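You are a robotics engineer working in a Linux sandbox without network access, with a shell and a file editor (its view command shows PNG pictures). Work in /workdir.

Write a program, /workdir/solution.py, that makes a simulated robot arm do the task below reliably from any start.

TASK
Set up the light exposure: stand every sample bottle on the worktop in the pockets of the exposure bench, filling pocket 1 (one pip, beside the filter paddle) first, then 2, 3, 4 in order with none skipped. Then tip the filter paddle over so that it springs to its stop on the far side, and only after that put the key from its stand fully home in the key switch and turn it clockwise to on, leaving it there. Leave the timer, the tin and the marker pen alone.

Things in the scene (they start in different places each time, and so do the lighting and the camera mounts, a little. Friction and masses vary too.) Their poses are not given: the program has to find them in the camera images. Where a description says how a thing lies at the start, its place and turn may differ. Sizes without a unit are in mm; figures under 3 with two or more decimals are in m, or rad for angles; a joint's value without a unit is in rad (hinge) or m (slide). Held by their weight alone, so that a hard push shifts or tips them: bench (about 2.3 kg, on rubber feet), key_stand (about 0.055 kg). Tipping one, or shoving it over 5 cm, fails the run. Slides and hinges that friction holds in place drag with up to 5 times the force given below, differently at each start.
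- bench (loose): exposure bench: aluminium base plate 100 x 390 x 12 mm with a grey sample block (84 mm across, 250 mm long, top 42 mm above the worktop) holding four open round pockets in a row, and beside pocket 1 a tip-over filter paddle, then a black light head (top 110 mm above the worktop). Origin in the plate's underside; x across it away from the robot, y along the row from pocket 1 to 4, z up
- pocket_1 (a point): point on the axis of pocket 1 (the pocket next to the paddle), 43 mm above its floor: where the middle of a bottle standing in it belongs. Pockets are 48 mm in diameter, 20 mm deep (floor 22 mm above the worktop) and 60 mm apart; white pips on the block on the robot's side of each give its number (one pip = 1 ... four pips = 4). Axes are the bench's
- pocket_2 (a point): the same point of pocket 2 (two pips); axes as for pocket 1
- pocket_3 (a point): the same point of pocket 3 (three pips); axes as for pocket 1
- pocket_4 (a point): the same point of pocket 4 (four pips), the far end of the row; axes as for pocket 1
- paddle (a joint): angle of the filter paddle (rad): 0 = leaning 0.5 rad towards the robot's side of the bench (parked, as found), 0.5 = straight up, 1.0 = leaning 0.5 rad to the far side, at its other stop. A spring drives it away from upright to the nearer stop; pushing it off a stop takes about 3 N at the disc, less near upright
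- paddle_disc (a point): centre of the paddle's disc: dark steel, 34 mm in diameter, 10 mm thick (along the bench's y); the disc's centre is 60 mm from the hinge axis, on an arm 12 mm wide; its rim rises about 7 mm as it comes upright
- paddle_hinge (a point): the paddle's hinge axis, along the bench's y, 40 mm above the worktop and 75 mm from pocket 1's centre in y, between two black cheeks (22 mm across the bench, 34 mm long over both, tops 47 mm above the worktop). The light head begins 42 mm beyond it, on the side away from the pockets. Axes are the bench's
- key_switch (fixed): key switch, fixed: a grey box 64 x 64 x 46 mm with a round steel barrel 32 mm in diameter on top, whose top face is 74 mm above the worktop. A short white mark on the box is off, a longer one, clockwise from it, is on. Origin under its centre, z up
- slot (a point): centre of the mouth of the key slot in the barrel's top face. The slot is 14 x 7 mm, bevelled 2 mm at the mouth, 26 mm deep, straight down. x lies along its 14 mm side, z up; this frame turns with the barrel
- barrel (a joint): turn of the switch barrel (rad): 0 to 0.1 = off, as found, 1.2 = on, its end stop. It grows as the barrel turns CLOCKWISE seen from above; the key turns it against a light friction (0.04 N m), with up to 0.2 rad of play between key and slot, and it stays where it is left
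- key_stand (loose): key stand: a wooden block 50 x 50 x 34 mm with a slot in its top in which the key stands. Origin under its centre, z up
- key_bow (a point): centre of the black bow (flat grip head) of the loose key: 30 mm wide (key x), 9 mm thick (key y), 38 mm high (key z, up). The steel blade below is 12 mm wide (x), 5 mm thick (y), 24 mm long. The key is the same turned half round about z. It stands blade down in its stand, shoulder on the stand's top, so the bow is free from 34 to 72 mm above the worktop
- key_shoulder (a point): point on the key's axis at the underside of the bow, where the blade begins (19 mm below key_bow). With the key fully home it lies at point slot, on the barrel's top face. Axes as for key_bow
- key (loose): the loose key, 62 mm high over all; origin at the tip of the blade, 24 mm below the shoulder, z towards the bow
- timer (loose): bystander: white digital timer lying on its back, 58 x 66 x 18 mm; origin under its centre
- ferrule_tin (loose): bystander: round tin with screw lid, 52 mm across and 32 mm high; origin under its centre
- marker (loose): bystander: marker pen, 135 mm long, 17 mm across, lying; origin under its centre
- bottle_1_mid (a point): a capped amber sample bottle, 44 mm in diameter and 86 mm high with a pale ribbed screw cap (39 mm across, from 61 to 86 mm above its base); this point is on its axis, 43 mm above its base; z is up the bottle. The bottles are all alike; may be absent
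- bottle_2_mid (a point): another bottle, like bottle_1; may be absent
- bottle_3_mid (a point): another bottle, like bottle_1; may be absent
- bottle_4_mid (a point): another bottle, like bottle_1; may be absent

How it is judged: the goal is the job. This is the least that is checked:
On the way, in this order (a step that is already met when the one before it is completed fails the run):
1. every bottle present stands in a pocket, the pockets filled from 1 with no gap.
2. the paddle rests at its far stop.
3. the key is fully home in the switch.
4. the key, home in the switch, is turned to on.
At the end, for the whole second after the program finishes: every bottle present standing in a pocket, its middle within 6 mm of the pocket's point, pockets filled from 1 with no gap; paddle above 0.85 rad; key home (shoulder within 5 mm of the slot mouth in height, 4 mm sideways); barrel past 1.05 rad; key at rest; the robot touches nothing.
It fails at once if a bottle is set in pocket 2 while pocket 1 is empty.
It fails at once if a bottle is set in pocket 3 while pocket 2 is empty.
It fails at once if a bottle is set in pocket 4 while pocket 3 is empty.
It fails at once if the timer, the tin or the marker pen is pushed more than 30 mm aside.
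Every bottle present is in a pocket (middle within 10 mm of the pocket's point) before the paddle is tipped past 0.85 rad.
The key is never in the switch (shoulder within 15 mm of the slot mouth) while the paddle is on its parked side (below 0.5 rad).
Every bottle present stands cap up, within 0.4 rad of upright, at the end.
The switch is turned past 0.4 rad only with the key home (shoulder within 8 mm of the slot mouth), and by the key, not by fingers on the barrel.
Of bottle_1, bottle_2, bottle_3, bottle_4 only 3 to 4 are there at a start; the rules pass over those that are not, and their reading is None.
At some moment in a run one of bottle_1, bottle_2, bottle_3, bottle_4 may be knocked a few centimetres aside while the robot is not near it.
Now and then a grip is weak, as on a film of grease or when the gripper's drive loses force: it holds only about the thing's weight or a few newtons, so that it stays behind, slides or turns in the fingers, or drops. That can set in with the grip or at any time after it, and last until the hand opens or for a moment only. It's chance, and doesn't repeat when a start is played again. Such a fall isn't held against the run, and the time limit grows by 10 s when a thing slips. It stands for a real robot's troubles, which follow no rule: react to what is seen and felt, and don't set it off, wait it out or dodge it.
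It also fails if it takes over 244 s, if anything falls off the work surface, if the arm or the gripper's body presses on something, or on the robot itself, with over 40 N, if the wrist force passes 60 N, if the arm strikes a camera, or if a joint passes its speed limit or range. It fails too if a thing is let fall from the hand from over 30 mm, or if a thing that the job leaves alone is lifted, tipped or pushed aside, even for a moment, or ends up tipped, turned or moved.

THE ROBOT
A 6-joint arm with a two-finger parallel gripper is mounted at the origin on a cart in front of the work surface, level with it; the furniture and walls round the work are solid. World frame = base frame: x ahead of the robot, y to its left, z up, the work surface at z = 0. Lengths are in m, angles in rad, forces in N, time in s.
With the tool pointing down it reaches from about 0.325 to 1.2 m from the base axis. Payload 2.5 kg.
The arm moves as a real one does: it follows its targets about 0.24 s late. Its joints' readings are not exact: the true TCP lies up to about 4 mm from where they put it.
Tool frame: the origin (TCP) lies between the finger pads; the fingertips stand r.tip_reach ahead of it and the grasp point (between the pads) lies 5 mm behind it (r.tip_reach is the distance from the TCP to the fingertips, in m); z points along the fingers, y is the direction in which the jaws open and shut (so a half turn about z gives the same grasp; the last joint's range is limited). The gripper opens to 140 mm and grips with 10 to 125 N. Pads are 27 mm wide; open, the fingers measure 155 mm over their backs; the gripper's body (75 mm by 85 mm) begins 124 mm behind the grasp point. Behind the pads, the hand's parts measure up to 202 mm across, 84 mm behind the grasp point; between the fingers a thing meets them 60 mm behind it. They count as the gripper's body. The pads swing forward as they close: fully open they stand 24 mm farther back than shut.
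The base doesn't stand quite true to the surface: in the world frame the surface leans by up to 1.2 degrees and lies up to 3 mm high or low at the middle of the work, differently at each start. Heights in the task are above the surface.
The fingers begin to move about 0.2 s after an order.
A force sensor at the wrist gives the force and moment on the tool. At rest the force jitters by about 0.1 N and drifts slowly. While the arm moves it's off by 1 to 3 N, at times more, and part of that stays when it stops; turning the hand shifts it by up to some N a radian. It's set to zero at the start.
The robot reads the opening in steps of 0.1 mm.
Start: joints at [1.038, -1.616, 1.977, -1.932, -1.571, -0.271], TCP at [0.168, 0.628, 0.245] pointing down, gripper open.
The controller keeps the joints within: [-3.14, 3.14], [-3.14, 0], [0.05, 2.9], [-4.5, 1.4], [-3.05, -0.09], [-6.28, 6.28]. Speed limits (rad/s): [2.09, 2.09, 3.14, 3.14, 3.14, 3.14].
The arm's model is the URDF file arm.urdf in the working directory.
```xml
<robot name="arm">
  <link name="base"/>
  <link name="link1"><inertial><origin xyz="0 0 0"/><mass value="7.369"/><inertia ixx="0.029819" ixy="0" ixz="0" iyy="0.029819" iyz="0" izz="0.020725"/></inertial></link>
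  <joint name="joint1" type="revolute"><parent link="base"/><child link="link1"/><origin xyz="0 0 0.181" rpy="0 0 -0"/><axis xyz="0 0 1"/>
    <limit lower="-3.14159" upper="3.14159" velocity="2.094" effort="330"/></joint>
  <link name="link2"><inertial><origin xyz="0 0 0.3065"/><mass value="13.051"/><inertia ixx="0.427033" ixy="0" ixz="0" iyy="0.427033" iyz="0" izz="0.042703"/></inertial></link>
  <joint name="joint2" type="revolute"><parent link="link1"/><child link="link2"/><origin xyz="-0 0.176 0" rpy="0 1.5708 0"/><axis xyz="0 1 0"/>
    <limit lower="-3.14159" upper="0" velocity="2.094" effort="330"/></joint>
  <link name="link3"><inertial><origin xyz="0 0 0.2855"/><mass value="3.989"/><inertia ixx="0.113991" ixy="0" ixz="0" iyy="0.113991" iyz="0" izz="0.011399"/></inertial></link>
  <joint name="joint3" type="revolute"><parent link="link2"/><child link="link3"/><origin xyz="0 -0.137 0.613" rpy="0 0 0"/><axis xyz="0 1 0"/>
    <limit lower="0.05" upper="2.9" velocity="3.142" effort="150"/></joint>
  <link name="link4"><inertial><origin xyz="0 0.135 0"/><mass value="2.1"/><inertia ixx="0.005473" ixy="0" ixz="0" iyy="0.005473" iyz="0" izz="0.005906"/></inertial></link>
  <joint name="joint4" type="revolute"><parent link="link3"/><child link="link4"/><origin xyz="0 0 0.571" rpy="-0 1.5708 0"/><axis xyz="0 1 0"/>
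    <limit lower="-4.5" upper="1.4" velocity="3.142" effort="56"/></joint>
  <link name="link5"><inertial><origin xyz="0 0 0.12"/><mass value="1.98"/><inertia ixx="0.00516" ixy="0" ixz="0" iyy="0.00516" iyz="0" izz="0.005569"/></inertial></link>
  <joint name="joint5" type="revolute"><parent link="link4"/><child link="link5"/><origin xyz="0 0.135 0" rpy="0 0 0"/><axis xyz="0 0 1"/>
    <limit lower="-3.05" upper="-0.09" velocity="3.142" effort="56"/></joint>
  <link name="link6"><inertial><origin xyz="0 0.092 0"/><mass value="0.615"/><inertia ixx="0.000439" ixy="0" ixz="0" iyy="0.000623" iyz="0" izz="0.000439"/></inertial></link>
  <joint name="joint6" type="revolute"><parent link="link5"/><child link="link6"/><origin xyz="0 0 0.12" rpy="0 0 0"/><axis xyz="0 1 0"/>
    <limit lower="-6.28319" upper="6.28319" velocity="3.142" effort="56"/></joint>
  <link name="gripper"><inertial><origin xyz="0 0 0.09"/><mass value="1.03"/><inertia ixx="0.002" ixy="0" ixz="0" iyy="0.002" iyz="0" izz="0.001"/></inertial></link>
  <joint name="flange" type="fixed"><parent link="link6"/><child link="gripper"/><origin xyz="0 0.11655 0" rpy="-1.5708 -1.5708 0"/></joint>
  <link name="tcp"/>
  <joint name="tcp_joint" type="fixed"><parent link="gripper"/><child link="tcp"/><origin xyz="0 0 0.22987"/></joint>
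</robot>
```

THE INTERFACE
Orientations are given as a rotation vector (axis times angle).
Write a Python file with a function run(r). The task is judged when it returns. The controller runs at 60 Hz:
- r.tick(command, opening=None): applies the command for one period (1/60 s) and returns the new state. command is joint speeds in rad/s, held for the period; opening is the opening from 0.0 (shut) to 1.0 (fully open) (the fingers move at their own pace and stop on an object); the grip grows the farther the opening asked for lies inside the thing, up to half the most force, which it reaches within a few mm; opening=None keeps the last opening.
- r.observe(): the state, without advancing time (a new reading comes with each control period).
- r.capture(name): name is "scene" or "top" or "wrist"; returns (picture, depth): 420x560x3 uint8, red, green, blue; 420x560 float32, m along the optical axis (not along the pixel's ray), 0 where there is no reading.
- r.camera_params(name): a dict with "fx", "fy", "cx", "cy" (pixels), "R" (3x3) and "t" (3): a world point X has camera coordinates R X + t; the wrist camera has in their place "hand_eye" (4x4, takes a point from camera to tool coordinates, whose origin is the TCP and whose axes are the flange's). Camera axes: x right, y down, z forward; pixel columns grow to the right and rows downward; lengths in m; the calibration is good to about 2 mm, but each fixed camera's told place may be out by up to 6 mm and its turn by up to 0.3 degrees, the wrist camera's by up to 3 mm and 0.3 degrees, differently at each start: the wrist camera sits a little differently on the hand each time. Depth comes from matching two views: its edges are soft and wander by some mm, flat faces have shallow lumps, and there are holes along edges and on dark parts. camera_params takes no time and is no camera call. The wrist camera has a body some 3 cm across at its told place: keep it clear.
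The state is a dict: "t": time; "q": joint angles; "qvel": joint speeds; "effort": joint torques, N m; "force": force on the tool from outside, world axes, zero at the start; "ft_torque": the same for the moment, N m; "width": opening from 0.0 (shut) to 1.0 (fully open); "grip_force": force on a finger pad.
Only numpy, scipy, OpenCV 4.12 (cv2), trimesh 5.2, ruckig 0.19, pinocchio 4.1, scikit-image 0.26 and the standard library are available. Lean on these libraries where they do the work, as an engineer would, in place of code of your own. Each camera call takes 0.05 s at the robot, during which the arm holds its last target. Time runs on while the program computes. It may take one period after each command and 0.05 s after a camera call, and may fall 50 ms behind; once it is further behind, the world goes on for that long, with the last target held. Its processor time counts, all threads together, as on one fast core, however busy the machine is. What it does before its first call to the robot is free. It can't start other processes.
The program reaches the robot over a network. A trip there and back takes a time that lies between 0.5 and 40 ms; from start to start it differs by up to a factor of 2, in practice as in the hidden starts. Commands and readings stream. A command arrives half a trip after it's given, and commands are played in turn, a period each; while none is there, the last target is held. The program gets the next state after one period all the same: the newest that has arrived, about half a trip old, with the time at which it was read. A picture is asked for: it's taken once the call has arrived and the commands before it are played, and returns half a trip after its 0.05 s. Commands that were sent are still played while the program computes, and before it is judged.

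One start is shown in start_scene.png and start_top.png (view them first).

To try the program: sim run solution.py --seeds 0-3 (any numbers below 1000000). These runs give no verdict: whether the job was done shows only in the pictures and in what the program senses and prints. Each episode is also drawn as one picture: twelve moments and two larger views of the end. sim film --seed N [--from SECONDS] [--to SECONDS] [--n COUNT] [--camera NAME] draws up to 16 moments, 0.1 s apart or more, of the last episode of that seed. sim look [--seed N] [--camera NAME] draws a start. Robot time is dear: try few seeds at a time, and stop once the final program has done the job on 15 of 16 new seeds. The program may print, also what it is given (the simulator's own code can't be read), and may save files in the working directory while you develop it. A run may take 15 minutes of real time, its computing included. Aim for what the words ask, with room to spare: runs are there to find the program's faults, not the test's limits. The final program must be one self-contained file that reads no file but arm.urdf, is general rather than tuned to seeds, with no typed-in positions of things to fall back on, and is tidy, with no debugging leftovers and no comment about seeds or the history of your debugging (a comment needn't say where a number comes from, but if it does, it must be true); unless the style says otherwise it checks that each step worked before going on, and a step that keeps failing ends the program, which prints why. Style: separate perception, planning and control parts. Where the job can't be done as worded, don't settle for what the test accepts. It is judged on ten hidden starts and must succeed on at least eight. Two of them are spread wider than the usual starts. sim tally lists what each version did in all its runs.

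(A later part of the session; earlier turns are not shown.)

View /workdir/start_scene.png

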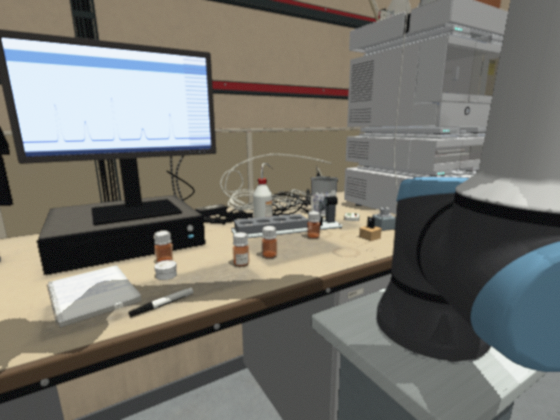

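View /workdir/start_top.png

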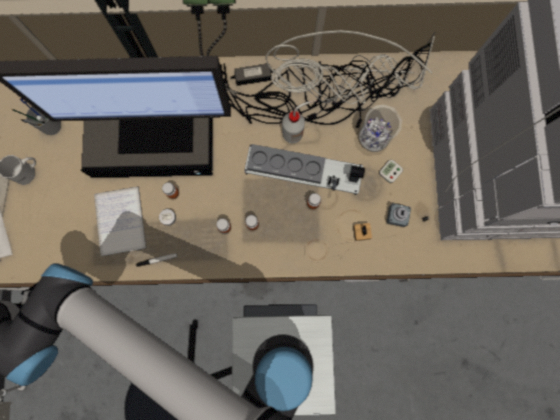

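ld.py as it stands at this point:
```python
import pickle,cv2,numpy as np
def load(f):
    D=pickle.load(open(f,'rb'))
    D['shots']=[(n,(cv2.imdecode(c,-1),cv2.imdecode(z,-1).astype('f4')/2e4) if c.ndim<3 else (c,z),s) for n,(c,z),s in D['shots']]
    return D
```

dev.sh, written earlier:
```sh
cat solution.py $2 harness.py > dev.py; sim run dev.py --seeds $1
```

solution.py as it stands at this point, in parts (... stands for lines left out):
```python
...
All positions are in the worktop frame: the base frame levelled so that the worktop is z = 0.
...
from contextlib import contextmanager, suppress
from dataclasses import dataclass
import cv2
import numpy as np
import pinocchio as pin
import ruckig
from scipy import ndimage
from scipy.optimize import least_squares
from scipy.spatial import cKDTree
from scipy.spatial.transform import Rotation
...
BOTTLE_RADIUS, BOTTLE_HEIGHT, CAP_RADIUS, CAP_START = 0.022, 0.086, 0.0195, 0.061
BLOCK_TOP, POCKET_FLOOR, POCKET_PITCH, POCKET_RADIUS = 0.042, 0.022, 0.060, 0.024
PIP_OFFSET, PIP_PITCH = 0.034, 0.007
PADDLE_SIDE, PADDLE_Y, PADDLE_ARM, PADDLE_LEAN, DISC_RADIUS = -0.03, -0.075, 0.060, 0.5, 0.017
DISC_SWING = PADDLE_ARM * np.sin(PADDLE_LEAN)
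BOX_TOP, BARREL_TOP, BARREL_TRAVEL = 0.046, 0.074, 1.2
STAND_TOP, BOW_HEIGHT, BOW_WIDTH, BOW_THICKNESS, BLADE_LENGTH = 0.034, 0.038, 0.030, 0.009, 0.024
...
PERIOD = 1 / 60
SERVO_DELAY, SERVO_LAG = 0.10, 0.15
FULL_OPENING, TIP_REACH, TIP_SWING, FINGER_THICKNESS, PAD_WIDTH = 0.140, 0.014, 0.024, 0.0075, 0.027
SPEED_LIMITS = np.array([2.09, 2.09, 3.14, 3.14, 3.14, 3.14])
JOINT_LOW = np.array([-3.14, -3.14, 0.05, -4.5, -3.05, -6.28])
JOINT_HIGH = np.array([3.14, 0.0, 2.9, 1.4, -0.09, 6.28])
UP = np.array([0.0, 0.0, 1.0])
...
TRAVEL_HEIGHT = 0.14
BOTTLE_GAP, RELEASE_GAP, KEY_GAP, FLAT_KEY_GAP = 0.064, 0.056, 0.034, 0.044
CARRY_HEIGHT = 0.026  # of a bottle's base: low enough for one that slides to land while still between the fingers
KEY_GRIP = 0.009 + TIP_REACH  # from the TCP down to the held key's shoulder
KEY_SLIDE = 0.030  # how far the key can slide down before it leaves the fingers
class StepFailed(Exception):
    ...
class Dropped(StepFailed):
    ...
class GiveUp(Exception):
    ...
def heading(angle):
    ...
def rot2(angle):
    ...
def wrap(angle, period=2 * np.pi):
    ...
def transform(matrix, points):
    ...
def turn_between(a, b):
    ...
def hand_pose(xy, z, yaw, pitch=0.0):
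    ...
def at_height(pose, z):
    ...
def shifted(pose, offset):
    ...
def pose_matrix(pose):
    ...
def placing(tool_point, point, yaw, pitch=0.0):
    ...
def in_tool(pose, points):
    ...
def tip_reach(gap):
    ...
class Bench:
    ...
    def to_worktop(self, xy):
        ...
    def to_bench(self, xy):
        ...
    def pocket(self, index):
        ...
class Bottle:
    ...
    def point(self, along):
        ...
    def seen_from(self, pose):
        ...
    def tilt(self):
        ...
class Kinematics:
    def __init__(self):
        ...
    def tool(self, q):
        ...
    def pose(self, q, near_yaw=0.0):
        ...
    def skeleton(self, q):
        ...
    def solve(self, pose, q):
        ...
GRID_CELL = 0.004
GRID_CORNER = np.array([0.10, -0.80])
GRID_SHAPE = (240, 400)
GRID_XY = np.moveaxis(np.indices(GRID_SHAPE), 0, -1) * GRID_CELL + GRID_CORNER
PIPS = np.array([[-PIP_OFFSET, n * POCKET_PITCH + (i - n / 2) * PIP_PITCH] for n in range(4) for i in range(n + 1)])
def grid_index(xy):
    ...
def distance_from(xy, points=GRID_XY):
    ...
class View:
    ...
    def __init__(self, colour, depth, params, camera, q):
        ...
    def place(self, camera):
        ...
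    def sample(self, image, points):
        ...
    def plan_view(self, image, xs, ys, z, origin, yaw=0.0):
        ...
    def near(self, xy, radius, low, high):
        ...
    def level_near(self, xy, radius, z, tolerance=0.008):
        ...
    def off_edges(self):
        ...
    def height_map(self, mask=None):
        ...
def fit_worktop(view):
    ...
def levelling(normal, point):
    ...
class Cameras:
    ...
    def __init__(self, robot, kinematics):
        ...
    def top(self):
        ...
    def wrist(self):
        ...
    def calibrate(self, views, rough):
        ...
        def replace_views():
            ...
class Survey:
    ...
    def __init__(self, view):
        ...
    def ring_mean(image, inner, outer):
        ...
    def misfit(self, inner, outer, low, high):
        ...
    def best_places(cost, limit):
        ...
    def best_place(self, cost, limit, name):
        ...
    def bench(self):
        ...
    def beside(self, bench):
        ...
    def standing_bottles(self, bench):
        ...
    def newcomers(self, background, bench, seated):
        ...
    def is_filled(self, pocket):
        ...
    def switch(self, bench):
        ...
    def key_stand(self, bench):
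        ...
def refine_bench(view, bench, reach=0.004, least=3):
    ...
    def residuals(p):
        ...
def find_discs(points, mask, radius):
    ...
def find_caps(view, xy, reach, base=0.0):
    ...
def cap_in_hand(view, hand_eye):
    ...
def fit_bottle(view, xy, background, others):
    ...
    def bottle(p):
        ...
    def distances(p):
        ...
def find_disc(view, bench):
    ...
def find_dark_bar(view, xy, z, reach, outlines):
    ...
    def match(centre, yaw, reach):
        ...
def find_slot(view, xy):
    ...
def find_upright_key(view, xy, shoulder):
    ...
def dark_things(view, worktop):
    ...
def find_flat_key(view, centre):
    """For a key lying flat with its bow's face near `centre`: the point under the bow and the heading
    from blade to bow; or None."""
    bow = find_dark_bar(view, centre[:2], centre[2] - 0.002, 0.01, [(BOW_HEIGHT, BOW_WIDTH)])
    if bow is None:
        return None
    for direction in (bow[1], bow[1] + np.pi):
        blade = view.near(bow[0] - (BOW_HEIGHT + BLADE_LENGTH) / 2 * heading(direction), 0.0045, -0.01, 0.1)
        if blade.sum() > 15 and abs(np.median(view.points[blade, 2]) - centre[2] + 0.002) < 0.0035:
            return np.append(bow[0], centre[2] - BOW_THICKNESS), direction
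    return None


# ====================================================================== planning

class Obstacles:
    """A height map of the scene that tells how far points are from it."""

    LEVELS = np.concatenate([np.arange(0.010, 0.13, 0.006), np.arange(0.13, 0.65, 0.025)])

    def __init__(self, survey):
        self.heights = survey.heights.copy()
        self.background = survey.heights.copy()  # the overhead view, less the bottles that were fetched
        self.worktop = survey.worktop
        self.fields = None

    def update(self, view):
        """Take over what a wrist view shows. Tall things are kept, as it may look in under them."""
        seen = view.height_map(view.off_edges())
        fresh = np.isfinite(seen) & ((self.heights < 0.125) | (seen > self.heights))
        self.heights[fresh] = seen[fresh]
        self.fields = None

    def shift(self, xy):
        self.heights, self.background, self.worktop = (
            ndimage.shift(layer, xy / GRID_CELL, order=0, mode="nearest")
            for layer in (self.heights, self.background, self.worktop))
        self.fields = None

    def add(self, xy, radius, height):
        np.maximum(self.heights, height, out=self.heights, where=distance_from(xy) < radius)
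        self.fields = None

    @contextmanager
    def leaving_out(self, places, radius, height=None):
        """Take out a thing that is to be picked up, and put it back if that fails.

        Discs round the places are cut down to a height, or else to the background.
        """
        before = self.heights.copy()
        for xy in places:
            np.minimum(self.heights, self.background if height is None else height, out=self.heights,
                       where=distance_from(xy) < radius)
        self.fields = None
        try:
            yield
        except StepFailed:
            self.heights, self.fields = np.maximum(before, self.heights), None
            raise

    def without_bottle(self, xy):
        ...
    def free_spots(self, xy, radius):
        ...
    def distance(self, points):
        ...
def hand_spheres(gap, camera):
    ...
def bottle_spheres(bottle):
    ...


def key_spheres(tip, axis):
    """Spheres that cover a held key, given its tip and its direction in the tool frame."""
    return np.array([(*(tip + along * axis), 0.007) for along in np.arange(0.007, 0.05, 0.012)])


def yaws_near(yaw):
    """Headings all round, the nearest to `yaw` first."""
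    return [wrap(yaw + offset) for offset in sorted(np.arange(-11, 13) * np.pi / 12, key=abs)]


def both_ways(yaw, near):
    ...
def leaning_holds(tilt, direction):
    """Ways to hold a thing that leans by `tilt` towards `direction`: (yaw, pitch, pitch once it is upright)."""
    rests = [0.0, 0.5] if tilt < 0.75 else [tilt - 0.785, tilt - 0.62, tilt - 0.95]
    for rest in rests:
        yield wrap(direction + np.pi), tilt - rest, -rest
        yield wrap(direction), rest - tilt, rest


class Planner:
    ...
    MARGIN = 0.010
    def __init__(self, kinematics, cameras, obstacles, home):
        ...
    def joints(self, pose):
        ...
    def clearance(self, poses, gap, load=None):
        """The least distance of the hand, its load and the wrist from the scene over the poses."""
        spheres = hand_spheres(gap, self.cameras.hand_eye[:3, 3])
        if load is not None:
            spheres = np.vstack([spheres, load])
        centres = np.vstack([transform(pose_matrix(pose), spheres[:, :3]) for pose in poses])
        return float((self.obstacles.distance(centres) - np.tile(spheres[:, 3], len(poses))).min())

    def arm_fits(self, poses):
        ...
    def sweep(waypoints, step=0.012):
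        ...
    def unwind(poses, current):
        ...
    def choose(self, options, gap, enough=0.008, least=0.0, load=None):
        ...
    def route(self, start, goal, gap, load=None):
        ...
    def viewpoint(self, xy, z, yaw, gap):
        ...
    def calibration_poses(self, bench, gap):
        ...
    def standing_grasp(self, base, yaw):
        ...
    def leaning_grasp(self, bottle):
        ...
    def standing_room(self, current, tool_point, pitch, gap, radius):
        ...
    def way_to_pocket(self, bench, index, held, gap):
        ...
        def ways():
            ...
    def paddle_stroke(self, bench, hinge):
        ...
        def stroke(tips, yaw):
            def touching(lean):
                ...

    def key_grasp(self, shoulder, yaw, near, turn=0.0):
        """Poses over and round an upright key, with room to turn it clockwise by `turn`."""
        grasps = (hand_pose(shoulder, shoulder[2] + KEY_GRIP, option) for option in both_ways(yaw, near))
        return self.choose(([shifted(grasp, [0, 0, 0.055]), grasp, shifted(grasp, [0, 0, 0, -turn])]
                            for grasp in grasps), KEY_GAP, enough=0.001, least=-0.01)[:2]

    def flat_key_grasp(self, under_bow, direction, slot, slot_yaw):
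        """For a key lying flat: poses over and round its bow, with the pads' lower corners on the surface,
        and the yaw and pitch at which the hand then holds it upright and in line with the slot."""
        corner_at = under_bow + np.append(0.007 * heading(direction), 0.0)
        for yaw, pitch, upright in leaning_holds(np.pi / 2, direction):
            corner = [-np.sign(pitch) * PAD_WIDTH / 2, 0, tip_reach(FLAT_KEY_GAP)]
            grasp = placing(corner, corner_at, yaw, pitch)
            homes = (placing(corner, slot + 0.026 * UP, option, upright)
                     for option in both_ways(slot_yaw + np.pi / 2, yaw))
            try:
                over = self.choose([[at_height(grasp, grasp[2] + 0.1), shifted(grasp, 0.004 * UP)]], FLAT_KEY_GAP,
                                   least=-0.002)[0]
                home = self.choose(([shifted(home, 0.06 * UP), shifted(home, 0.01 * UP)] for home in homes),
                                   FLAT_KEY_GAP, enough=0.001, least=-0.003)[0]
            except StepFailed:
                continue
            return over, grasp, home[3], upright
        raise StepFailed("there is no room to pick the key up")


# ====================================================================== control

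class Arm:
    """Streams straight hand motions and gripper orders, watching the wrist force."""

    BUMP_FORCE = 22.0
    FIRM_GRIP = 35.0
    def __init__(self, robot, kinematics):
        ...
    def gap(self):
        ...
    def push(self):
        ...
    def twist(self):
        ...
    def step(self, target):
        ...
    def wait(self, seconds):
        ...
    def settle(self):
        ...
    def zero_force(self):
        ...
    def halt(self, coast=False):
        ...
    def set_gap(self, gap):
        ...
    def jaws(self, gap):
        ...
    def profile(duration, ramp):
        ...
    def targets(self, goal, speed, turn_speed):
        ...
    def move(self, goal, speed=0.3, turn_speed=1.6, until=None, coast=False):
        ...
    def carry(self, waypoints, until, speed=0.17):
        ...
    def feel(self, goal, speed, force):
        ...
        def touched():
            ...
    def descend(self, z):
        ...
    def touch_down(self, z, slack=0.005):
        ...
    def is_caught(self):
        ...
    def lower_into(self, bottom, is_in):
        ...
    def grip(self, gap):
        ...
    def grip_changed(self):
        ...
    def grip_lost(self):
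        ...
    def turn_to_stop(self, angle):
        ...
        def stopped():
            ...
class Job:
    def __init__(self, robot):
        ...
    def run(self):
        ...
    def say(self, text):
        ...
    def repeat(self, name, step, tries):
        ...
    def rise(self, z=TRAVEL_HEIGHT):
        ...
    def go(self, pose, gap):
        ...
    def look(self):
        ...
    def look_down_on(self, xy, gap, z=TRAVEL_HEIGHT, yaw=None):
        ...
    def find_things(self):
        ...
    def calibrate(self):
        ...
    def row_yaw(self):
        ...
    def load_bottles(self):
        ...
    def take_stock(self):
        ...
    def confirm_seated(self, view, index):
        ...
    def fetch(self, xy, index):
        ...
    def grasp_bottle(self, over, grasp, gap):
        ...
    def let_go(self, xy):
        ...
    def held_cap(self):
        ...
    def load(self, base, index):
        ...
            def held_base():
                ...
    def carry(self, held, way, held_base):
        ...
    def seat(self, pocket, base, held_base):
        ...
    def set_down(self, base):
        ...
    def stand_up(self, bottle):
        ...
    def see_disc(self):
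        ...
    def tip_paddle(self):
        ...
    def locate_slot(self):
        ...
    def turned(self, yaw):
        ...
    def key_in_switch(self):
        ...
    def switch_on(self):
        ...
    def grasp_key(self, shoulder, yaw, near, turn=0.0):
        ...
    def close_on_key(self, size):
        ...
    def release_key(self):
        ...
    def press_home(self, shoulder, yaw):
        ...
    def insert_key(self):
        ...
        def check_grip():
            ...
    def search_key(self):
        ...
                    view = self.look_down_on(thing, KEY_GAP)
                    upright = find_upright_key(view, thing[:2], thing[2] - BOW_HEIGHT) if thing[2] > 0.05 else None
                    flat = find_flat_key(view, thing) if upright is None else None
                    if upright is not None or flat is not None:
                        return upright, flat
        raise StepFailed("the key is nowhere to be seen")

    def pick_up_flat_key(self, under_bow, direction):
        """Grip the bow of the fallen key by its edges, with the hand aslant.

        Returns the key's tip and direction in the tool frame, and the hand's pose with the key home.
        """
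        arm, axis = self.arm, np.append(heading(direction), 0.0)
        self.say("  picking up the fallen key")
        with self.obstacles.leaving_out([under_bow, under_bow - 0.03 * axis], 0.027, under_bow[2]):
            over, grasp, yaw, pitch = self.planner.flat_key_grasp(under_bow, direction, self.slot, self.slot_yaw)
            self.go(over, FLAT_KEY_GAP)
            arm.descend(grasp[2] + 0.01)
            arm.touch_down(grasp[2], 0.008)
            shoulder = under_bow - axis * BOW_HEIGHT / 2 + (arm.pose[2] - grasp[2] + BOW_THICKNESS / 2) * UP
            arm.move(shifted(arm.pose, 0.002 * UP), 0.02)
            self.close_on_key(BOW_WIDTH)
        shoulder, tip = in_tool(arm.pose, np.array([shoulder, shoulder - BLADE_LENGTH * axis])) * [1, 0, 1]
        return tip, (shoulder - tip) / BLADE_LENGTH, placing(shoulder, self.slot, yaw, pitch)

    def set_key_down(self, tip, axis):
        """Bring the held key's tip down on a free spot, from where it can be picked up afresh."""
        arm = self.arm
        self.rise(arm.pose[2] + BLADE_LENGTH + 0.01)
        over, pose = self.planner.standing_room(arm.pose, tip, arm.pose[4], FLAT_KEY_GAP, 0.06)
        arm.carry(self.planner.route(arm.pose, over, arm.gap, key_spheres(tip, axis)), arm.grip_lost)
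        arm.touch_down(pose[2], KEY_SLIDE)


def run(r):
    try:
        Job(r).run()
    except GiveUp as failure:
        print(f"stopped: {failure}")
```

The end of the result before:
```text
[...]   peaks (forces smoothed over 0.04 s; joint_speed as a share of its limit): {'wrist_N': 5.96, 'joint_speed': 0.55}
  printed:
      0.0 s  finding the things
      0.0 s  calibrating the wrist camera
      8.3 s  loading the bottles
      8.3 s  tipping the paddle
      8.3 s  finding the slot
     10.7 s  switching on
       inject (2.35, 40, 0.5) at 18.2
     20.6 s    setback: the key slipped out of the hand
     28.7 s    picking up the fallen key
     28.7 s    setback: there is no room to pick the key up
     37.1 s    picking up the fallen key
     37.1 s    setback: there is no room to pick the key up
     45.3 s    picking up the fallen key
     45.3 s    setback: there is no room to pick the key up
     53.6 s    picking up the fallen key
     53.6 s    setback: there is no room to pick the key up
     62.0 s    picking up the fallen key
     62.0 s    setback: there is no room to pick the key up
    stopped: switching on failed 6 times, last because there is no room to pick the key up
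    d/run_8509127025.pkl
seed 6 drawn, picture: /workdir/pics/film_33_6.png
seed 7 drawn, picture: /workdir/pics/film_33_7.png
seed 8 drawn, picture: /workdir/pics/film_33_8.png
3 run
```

```bash
cd /workdir; cat > replay.py <<'E'
from ld import *
import solution
from solution import *
np.set_printoptions(precision=3,suppress=True,linewidth=170)
class Rep:
    def __init__(s,f):s.D=load(f);s.i=0;s.k=0;s.st=dict(s.D['shots'][0][2]);s.st['t']=0
    def tick(s,v,o=None):s.st=s.D['log'][s.i][1];s.i+=1;return s.st
    def observe(s):return s.st
    def camera_params(s,n):return s.D['p'][n]
    def capture(s,n):
        m,x,s.st=s.D['shots'][s.k];s.k+=1;assert m==n;return x
E
cat > t4.py <<'E'
from replay import *
Job.load_bottles=lambda s:None
Job.tip_paddle=lambda s:None
class Stop(Exception):pass
out=[]
def dbg(self,under_bow,direction):
    P=self.planner;axis=np.append(heading(direction),0);print(under_bow,direction,self.slot,self.slot_yaw,self.stand)
    out.append(self.cameras.robot.D['shots'][self.cameras.robot.k-1][1][0][...,::-1])
    with self.obstacles.leaving_out([under_bow, under_bow - 0.03 * axis], 0.027, under_bow[2]):
      corner_at = under_bow + 0.007*axis
      for yaw,pitch,up in leaning_holds(np.pi/2,direction):
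        corner = [-np.sign(pitch) * PAD_WIDTH / 2, 0, tip_reach(FLAT_KEY_GAP)]
        g=placing(corner,corner_at,yaw,pitch);w=[at_height(g,g[2]+.1),shifted(g,.004*UP)]
        print(g,round(P.clearance(P.sweep(w),FLAT_KEY_GAP),4),P.arm_fits(w),[ (round(P.clearance([shifted(h,.01*UP)],FLAT_KEY_GAP),4),P.arm_fits([h])) for h in (placing(corner,self.slot+.026*UP,o,up) for o in both_ways(self.slot_yaw+np.pi/2,yaw))])
    raise Stop
Job.pick_up_flat_key=dbg
for f in ('8509563192','8518828339','8509127025'):
    try:Job(Rep('d/run_%s.pkl'%f)).run()
    except Stop:pass
cv2.imwrite('m.png',np.hstack(out))
E
python t4.py | grep -v ' s  '
```

View /workdir/m.png

```text
[ 0.571 -0.366  0.   ] 4.881492180778169 [ 0.573 -0.433  0.074] 2.94561916544564 [ 0.512 -0.313]
[ 0.572 -0.371  0.018  1.74   0.785] -0.055 False [(0.0216, True), (-0.05, False)]
[ 0.572 -0.371  0.018 -1.402 -0.785] -0.055 False [(0.0216, True), (-0.05, False)]
[ 0.571 -0.368  0.018  1.74   0.62 ] -0.055 False [(0.0178, True), (-0.05, False)]
[ 0.571 -0.368  0.018 -1.402 -0.62 ] -0.055 False [(0.0178, True), (-0.05, False)]
[ 0.572 -0.374  0.018  1.74   0.95 ] -0.055 False [(0.0242, True), (-0.055, False)]
[ 0.572 -0.374  0.018 -1.402 -0.95 ] -0.055 False [(0.0242, True), (-0.055, False)]
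[ 0.401 -0.33   0.001] 2.003192914084842 [ 0.388 -0.271  0.075] 0.26766024924989223 [ 0.408 -0.394]
[ 0.399 -0.325  0.019 -1.138  0.785] -0.01 False [(-0.055, False), (0.0223, False)]
[ 0.399 -0.325  0.019  2.003 -0.785] -0.01 False [(-0.055, False), (0.0223, False)]
[ 0.4   -0.328  0.018 -1.138  0.62 ] -0.006 True [(-0.055, False), (0.0185, False)]
[ 0.4   -0.328  0.018  2.003 -0.62 ] -0.006 True [(-0.055, False), (0.0185, False)]
[ 0.397 -0.322  0.019 -1.138  0.95 ] -0.01 False [(-0.023, True), (0.0249, True)]
[ 0.397 -0.322  0.019  2.003 -0.95 ] -0.01 False [(-0.023, True), (0.0249, True)]
[ 0.445 -0.299  0.001] 5.235032712636751 [ 0.454 -0.356  0.074] 3.025040169287196 [ 0.409 -0.175]
[ 0.448 -0.304  0.019  2.093  0.785] -0.055 False [(0.0218, True), (-0.055, False)]
[ 0.448 -0.304  0.019 -1.048 -0.785] -0.055 False [(0.0218, True), (-0.055, False)]
[ 0.447 -0.301  0.018  2.093  0.62 ] -0.019 False [(0.0181, True), (-0.055, False)]
[ 0.447 -0.301  0.018 -1.048 -0.62 ] -0.019 False [(0.0181, True), (-0.055, False)]
[ 0.45  -0.306  0.019  2.093  0.95 ] -0.055 False [(0.0244, True), (-0.055, False)]
[ 0.45  -0.306  0.019 -1.048 -0.95 ] -0.055 False [(0.0244, True), (-0.055, False)]
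```

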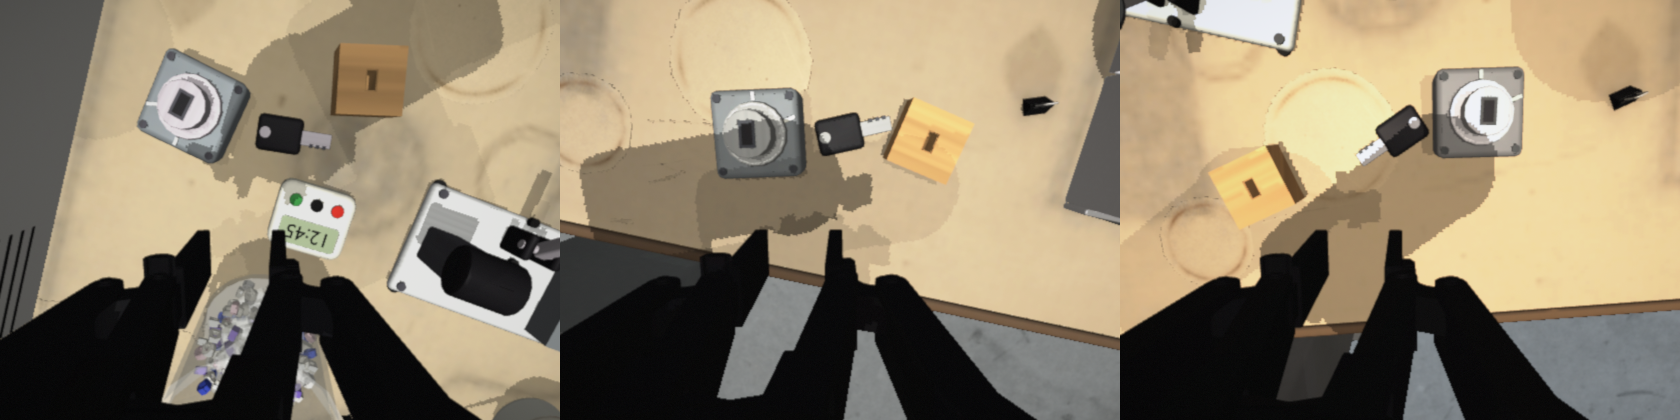

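```bash
cd /workdir; python - <<'E'
exec(open('ed.py').read())
between("    def flat_key_grasp(","# ====================================================================== control",'''    def slanted_insertions(self, slot, slot_yaw):
        """The ways to grip a flat key aslant and then put it in the slot: (pitch, then yaw and pitch at the slot)."""
        insertions = []
        for _, pitch, upright in leaning_holds(np.pi / 2, 0.0):
            homes = (placing(pad_corner(pitch), slot + 0.026 * UP, yaw, upright)
                     for yaw in both_ways(slot_yaw + np.pi / 2, np.pi / 2))
            with suppress(StepFailed):
                home = self.choose(([shifted(home, 0.06 * UP), shifted(home, 0.01 * UP)] for home in homes),
                                   FLAT_KEY_GAP, least=0.003)[0]
                insertions.append((pitch, home[3], upright))
        if not insertions:
            raise StepFailed("there is no room at the switch for a slanted hand")
        return insertions

    def slanted_key_grasp(self, under_bow, direction, insertions, least=0.001):
        """A pose round the bow of a flat key with the pads' corners on the surface, and its insertion; or None."""
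        corner_at = under_bow + np.append(0.007 * heading(direction), 0.0)
        for insertion in insertions:
            pitch = insertion[0]
            grasp = placing(pad_corner(pitch), corner_at, wrap(direction + np.pi * (pitch > 0)), pitch)
            with suppress(StepFailed):
                self.choose([[shifted(grasp, 0.1 * UP), shifted(grasp, 0.015 * UP)]], FLAT_KEY_GAP, least=least)
                return grasp, insertion
        return None

    def flat_key_move(self, under_bow, direction, insertions):
        """Upright poses that take a flat key and lay it where it can be gripped aslant."""
        tips = [0, 0, tip_reach(FLAT_KEY_GAP)]
        grasps = (placing(tips, under_bow + np.append(along * heading(direction), 0.0), yaw)
                  for along in (0.0, -0.008, 0.008) for yaw in both_ways(direction, np.pi / 2))
        grasp = self.choose(([shifted(grasp, 0.1 * UP), shifted(grasp, 0.012 * UP), shifted(grasp, 0.011 * UP)]
                             for grasp in grasps), FLAT_KEY_GAP, enough=0.003, least=-0.003)[2] - [0, 0, 0.011, 0, 0]
        for spot in self.obstacles.free_spots(under_bow, 0.055):
            for new_direction in yaws_near(direction)[::2]:
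                if self.slanted_key_grasp(np.append(spot, 0.0), new_direction, insertions, 0.012) is not None:
                    laid = placing(tips, np.append(spot, 0.0), wrap(grasp[3] + new_direction - direction))
                    if self.arm_fits([laid]) and self.clearance([laid], FLAT_KEY_GAP) > 0.003:
                        return grasp, laid
        raise StepFailed("there is nowhere to lay the key")


''')
rep('''[shifted(grasp, 0.1 * UP), shifted(grasp, 0.012 * UP), shifted(grasp, 0.011 * UP)]
                             for grasp in grasps), FLAT_KEY_GAP, enough=0.003, least=-0.003)[2] - [0, 0, 0.011, 0, 0]''',
'''[shifted(grasp, 0.1 * UP), grasp] for grasp in grasps), FLAT_KEY_GAP,
                            enough=0.003, least=-0.004)[1]''')
rep("shifted(grasp, 0.015 * UP)]], FLAT_KEY_GAP, least=least)","shifted(grasp, 0.002 * UP)]], FLAT_KEY_GAP, least=least)")
rep('''def yaws_near(yaw):''','''def pad_corner(pitch):
    """The lowest corner of the pads of a slanted hand that is open to take a flat key, in the tool frame."""
    return [-np.sign(pitch) * PAD_WIDTH / 2, 0, tip_reach(FLAT_KEY_GAP)]


def yaws_near(yaw):''')
rep("[tilt - 0.785, tilt - 0.62, tilt - 0.95]","[tilt - pitch for pitch in (0.785, 0.62, 0.95, 0.47, 1.1)]")
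rep('''        return float((self.obstacles.distance(centres) - np.tile(spheres[:, 3], len(poses))).min())''',
'''        radii = np.tile(spheres[:, 3], len(poses))
        over_worktop = np.where(radii > 0.025, centres[:, 2], np.inf)
        return float((np.minimum(self.obstacles.distance(centres), over_worktop) - radii).min())''')
rep('''    def leaving_out(self, places, radius, height=None):''','''    def leaving_out(self, places, radius, floor=None, top=np.inf):''')
rep("Discs round the places are cut down to a height, or else to the background.","Round the places, what is no higher than `top` is cut down to `floor`, or else to the background.")
rep('''self.background if height is None else height, out=self.heights,
                       where=distance_from(xy) < radius)''','''self.background if floor is None else floor, out=self.heights,
                       where=(distance_from(xy) < radius) & (self.heights <= top))''')
between("    def pick_up_flat_key(","    def set_key_down",'''    def pick_up_flat_key(self, under_bow, direction):
        """Grip the bow of the fallen key by its edges, with the hand aslant; first move the key if there is no room.

        Returns the key's tip and direction in the tool frame, and the hand's pose with the key home.
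        """
        arm, axis = self.arm, np.append(heading(direction), 0.0)
        insertions = self.planner.slanted_insertions(self.slot, self.slot_yaw)
        with self.obstacles.leaving_out([under_bow, under_bow - 0.03 * axis], 0.03, under_bow[2], under_bow[2] + 0.016):
            slanted = self.planner.slanted_key_grasp(under_bow, direction, insertions)
            self.say("  moving the fallen key into the open" if slanted is None else "  picking up the fallen key")
            grasp, then = slanted or self.planner.flat_key_move(under_bow, direction, insertions)
            self.go(shifted(grasp, 0.1 * UP), FLAT_KEY_GAP)
            arm.descend(grasp[2] + 0.01)
            arm.touch_down(grasp[2], 0.008)
            error = arm.pose[2] - grasp[2]
            arm.move(shifted(arm.pose, 0.002 * UP), 0.02)
            self.close_on_key(BOW_WIDTH)
        if slanted is None:
            return self.pick_up_flat_key(*self.lay_flat_key(shifted(then, (error + 0.002) * UP)))
        shoulder = under_bow - axis * BOW_HEIGHT / 2 + (error + BOW_THICKNESS / 2) * UP
        shoulder, tip = in_tool(arm.pose, np.array([shoulder, shoulder - BLADE_LENGTH * axis])) * [1, 0, 1]
        return tip, (shoulder - tip) / BLADE_LENGTH, placing(shoulder, self.slot, *then[1:])

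    def lay_flat_key(self, pose):
        """Lay the key, held flat, down at a hand pose and find it again."""
        arm = self.arm
        try:
            reach = np.array([(x, 0, TIP_REACH - 0.004, 0.008) for x in np.linspace(-0.045, 0.045, 7)])
            path = self.planner.route(shifted(arm.pose, 0.09 * UP), shifted(pose, 0.01 * UP), arm.gap, reach)
            if arm.carry(path, arm.grip_lost):
                raise Dropped("the key slipped out of the hand")
            arm.touch_down(pose[2])
        finally:
            self.release_key()
        flat = find_flat_key(self.look_down_on(pose, KEY_GAP), np.append(pose[:2], BOW_THICKNESS))
        if flat is None:
            raise StepFailed("the key does not lie where it was put")
        return flat

''')
rep("centre[2] - 0.002, 0.01, [(BOW_HEIGHT","centre[2] - 0.002, 0.014, [(BOW_HEIGHT")
save()
E
cat > t4.py <<'E'
from replay import *
import time
Job.load_bottles=lambda s:None
Job.tip_paddle=lambda s:None
class Stop(Exception):pass
def dbg(self,under_bow,direction):
    P=self.planner;axis=np.append(heading(direction),0);t=time.time()
    ins=P.slanted_insertions(self.slot,self.slot_yaw);print(len(ins))
    with self.obstacles.leaving_out([under_bow, under_bow - 0.03 * axis], 0.03, under_bow[2], under_bow[2] + 0.016):
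        print(P.slanted_key_grasp(under_bow,direction,ins),P.flat_key_move(under_bow,direction,ins),time.time()-t)
    raise Stop
Job.pick_up_flat_key=dbg
for f in ('8509563192','8518828339','8509127025'):
    try:Job(Rep('d/run_%s.pkl'%f)).run()
    except Stop:pass
E
python t4.py | grep -v ' s  ' && sh dev.sh 6-7 x_key.py
```

```text
9
None (array([ 0.571, -0.366,  0.012,  1.74 ,  0.   ]), array([ 0.484, -0.416,  0.012,  3.049,  0.   ])) 0.16660666465759277
4
None (array([ 0.401, -0.33 ,  0.013,  2.003,  0.   ]), array([ 0.508, -0.32 ,  0.012, -2.447,  0.   ])) 0.26621460914611816
10
None (array([ 0.441, -0.292,  0.013,  2.093,  0.   ]), array([ 0.388, -0.272,  0.012,  2.093,  0.   ])) 0.2438349723815918
seed 6: ran (102.39 s, 5.69 s of it while the program computed)
  peaks (forces smoothed over 0.04 s; joint_speed as a share of its limit): {'wrist_N': 22.51, 'joint_speed': 0.52}
  printed:
      0.0 s  finding the things
      0.0 s  calibrating the wrist camera
      8.1 s  loading the bottles
      8.1 s  tipping the paddle
      8.1 s  finding the slot
     10.5 s  switching on
       inject (2.35, 40, 0.5) at 19.1
     21.2 s    setback: the key slipped out of the hand
     28.8 s    moving the fallen key into the open
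     49.1 s    picking up the fallen key
     58.1 s    setback: the grip on the key gave way
     66.2 s    picking up the fallen key
     93.7 s    the key is home
    100.4 s    the key is turned by 1.33 rad
    100.4 s  done
    d/run_8824445823.pkl
seed 7: stopped at 35.95 s: the force at the wrist passed 60 N (35.95 s, 2.68 s of it while the program computed)
  peaks (forces smoothed over 0.04 s; joint_speed as a share of its limit): {'wrist_N': 82.58, 'joint_speed': 0.55}
  printed:
      0.0 s  finding the things
      0.0 s  calibrating the wrist camera
      7.9 s  loading the bottles
      7.9 s  tipping the paddle
      7.9 s  finding the slot
     10.5 s  switching on
       inject (2.35, 40, 0.5) at 18.1
     25.7 s    setback: the key slipped out of the hand
     35.9 s    setback: the fingers met something on the way down
seed 6 drawn, picture: /workdir/pics/film_35_6.png
seed 7 drawn, picture: /workdir/pics/film_35_7.png
2 run
```

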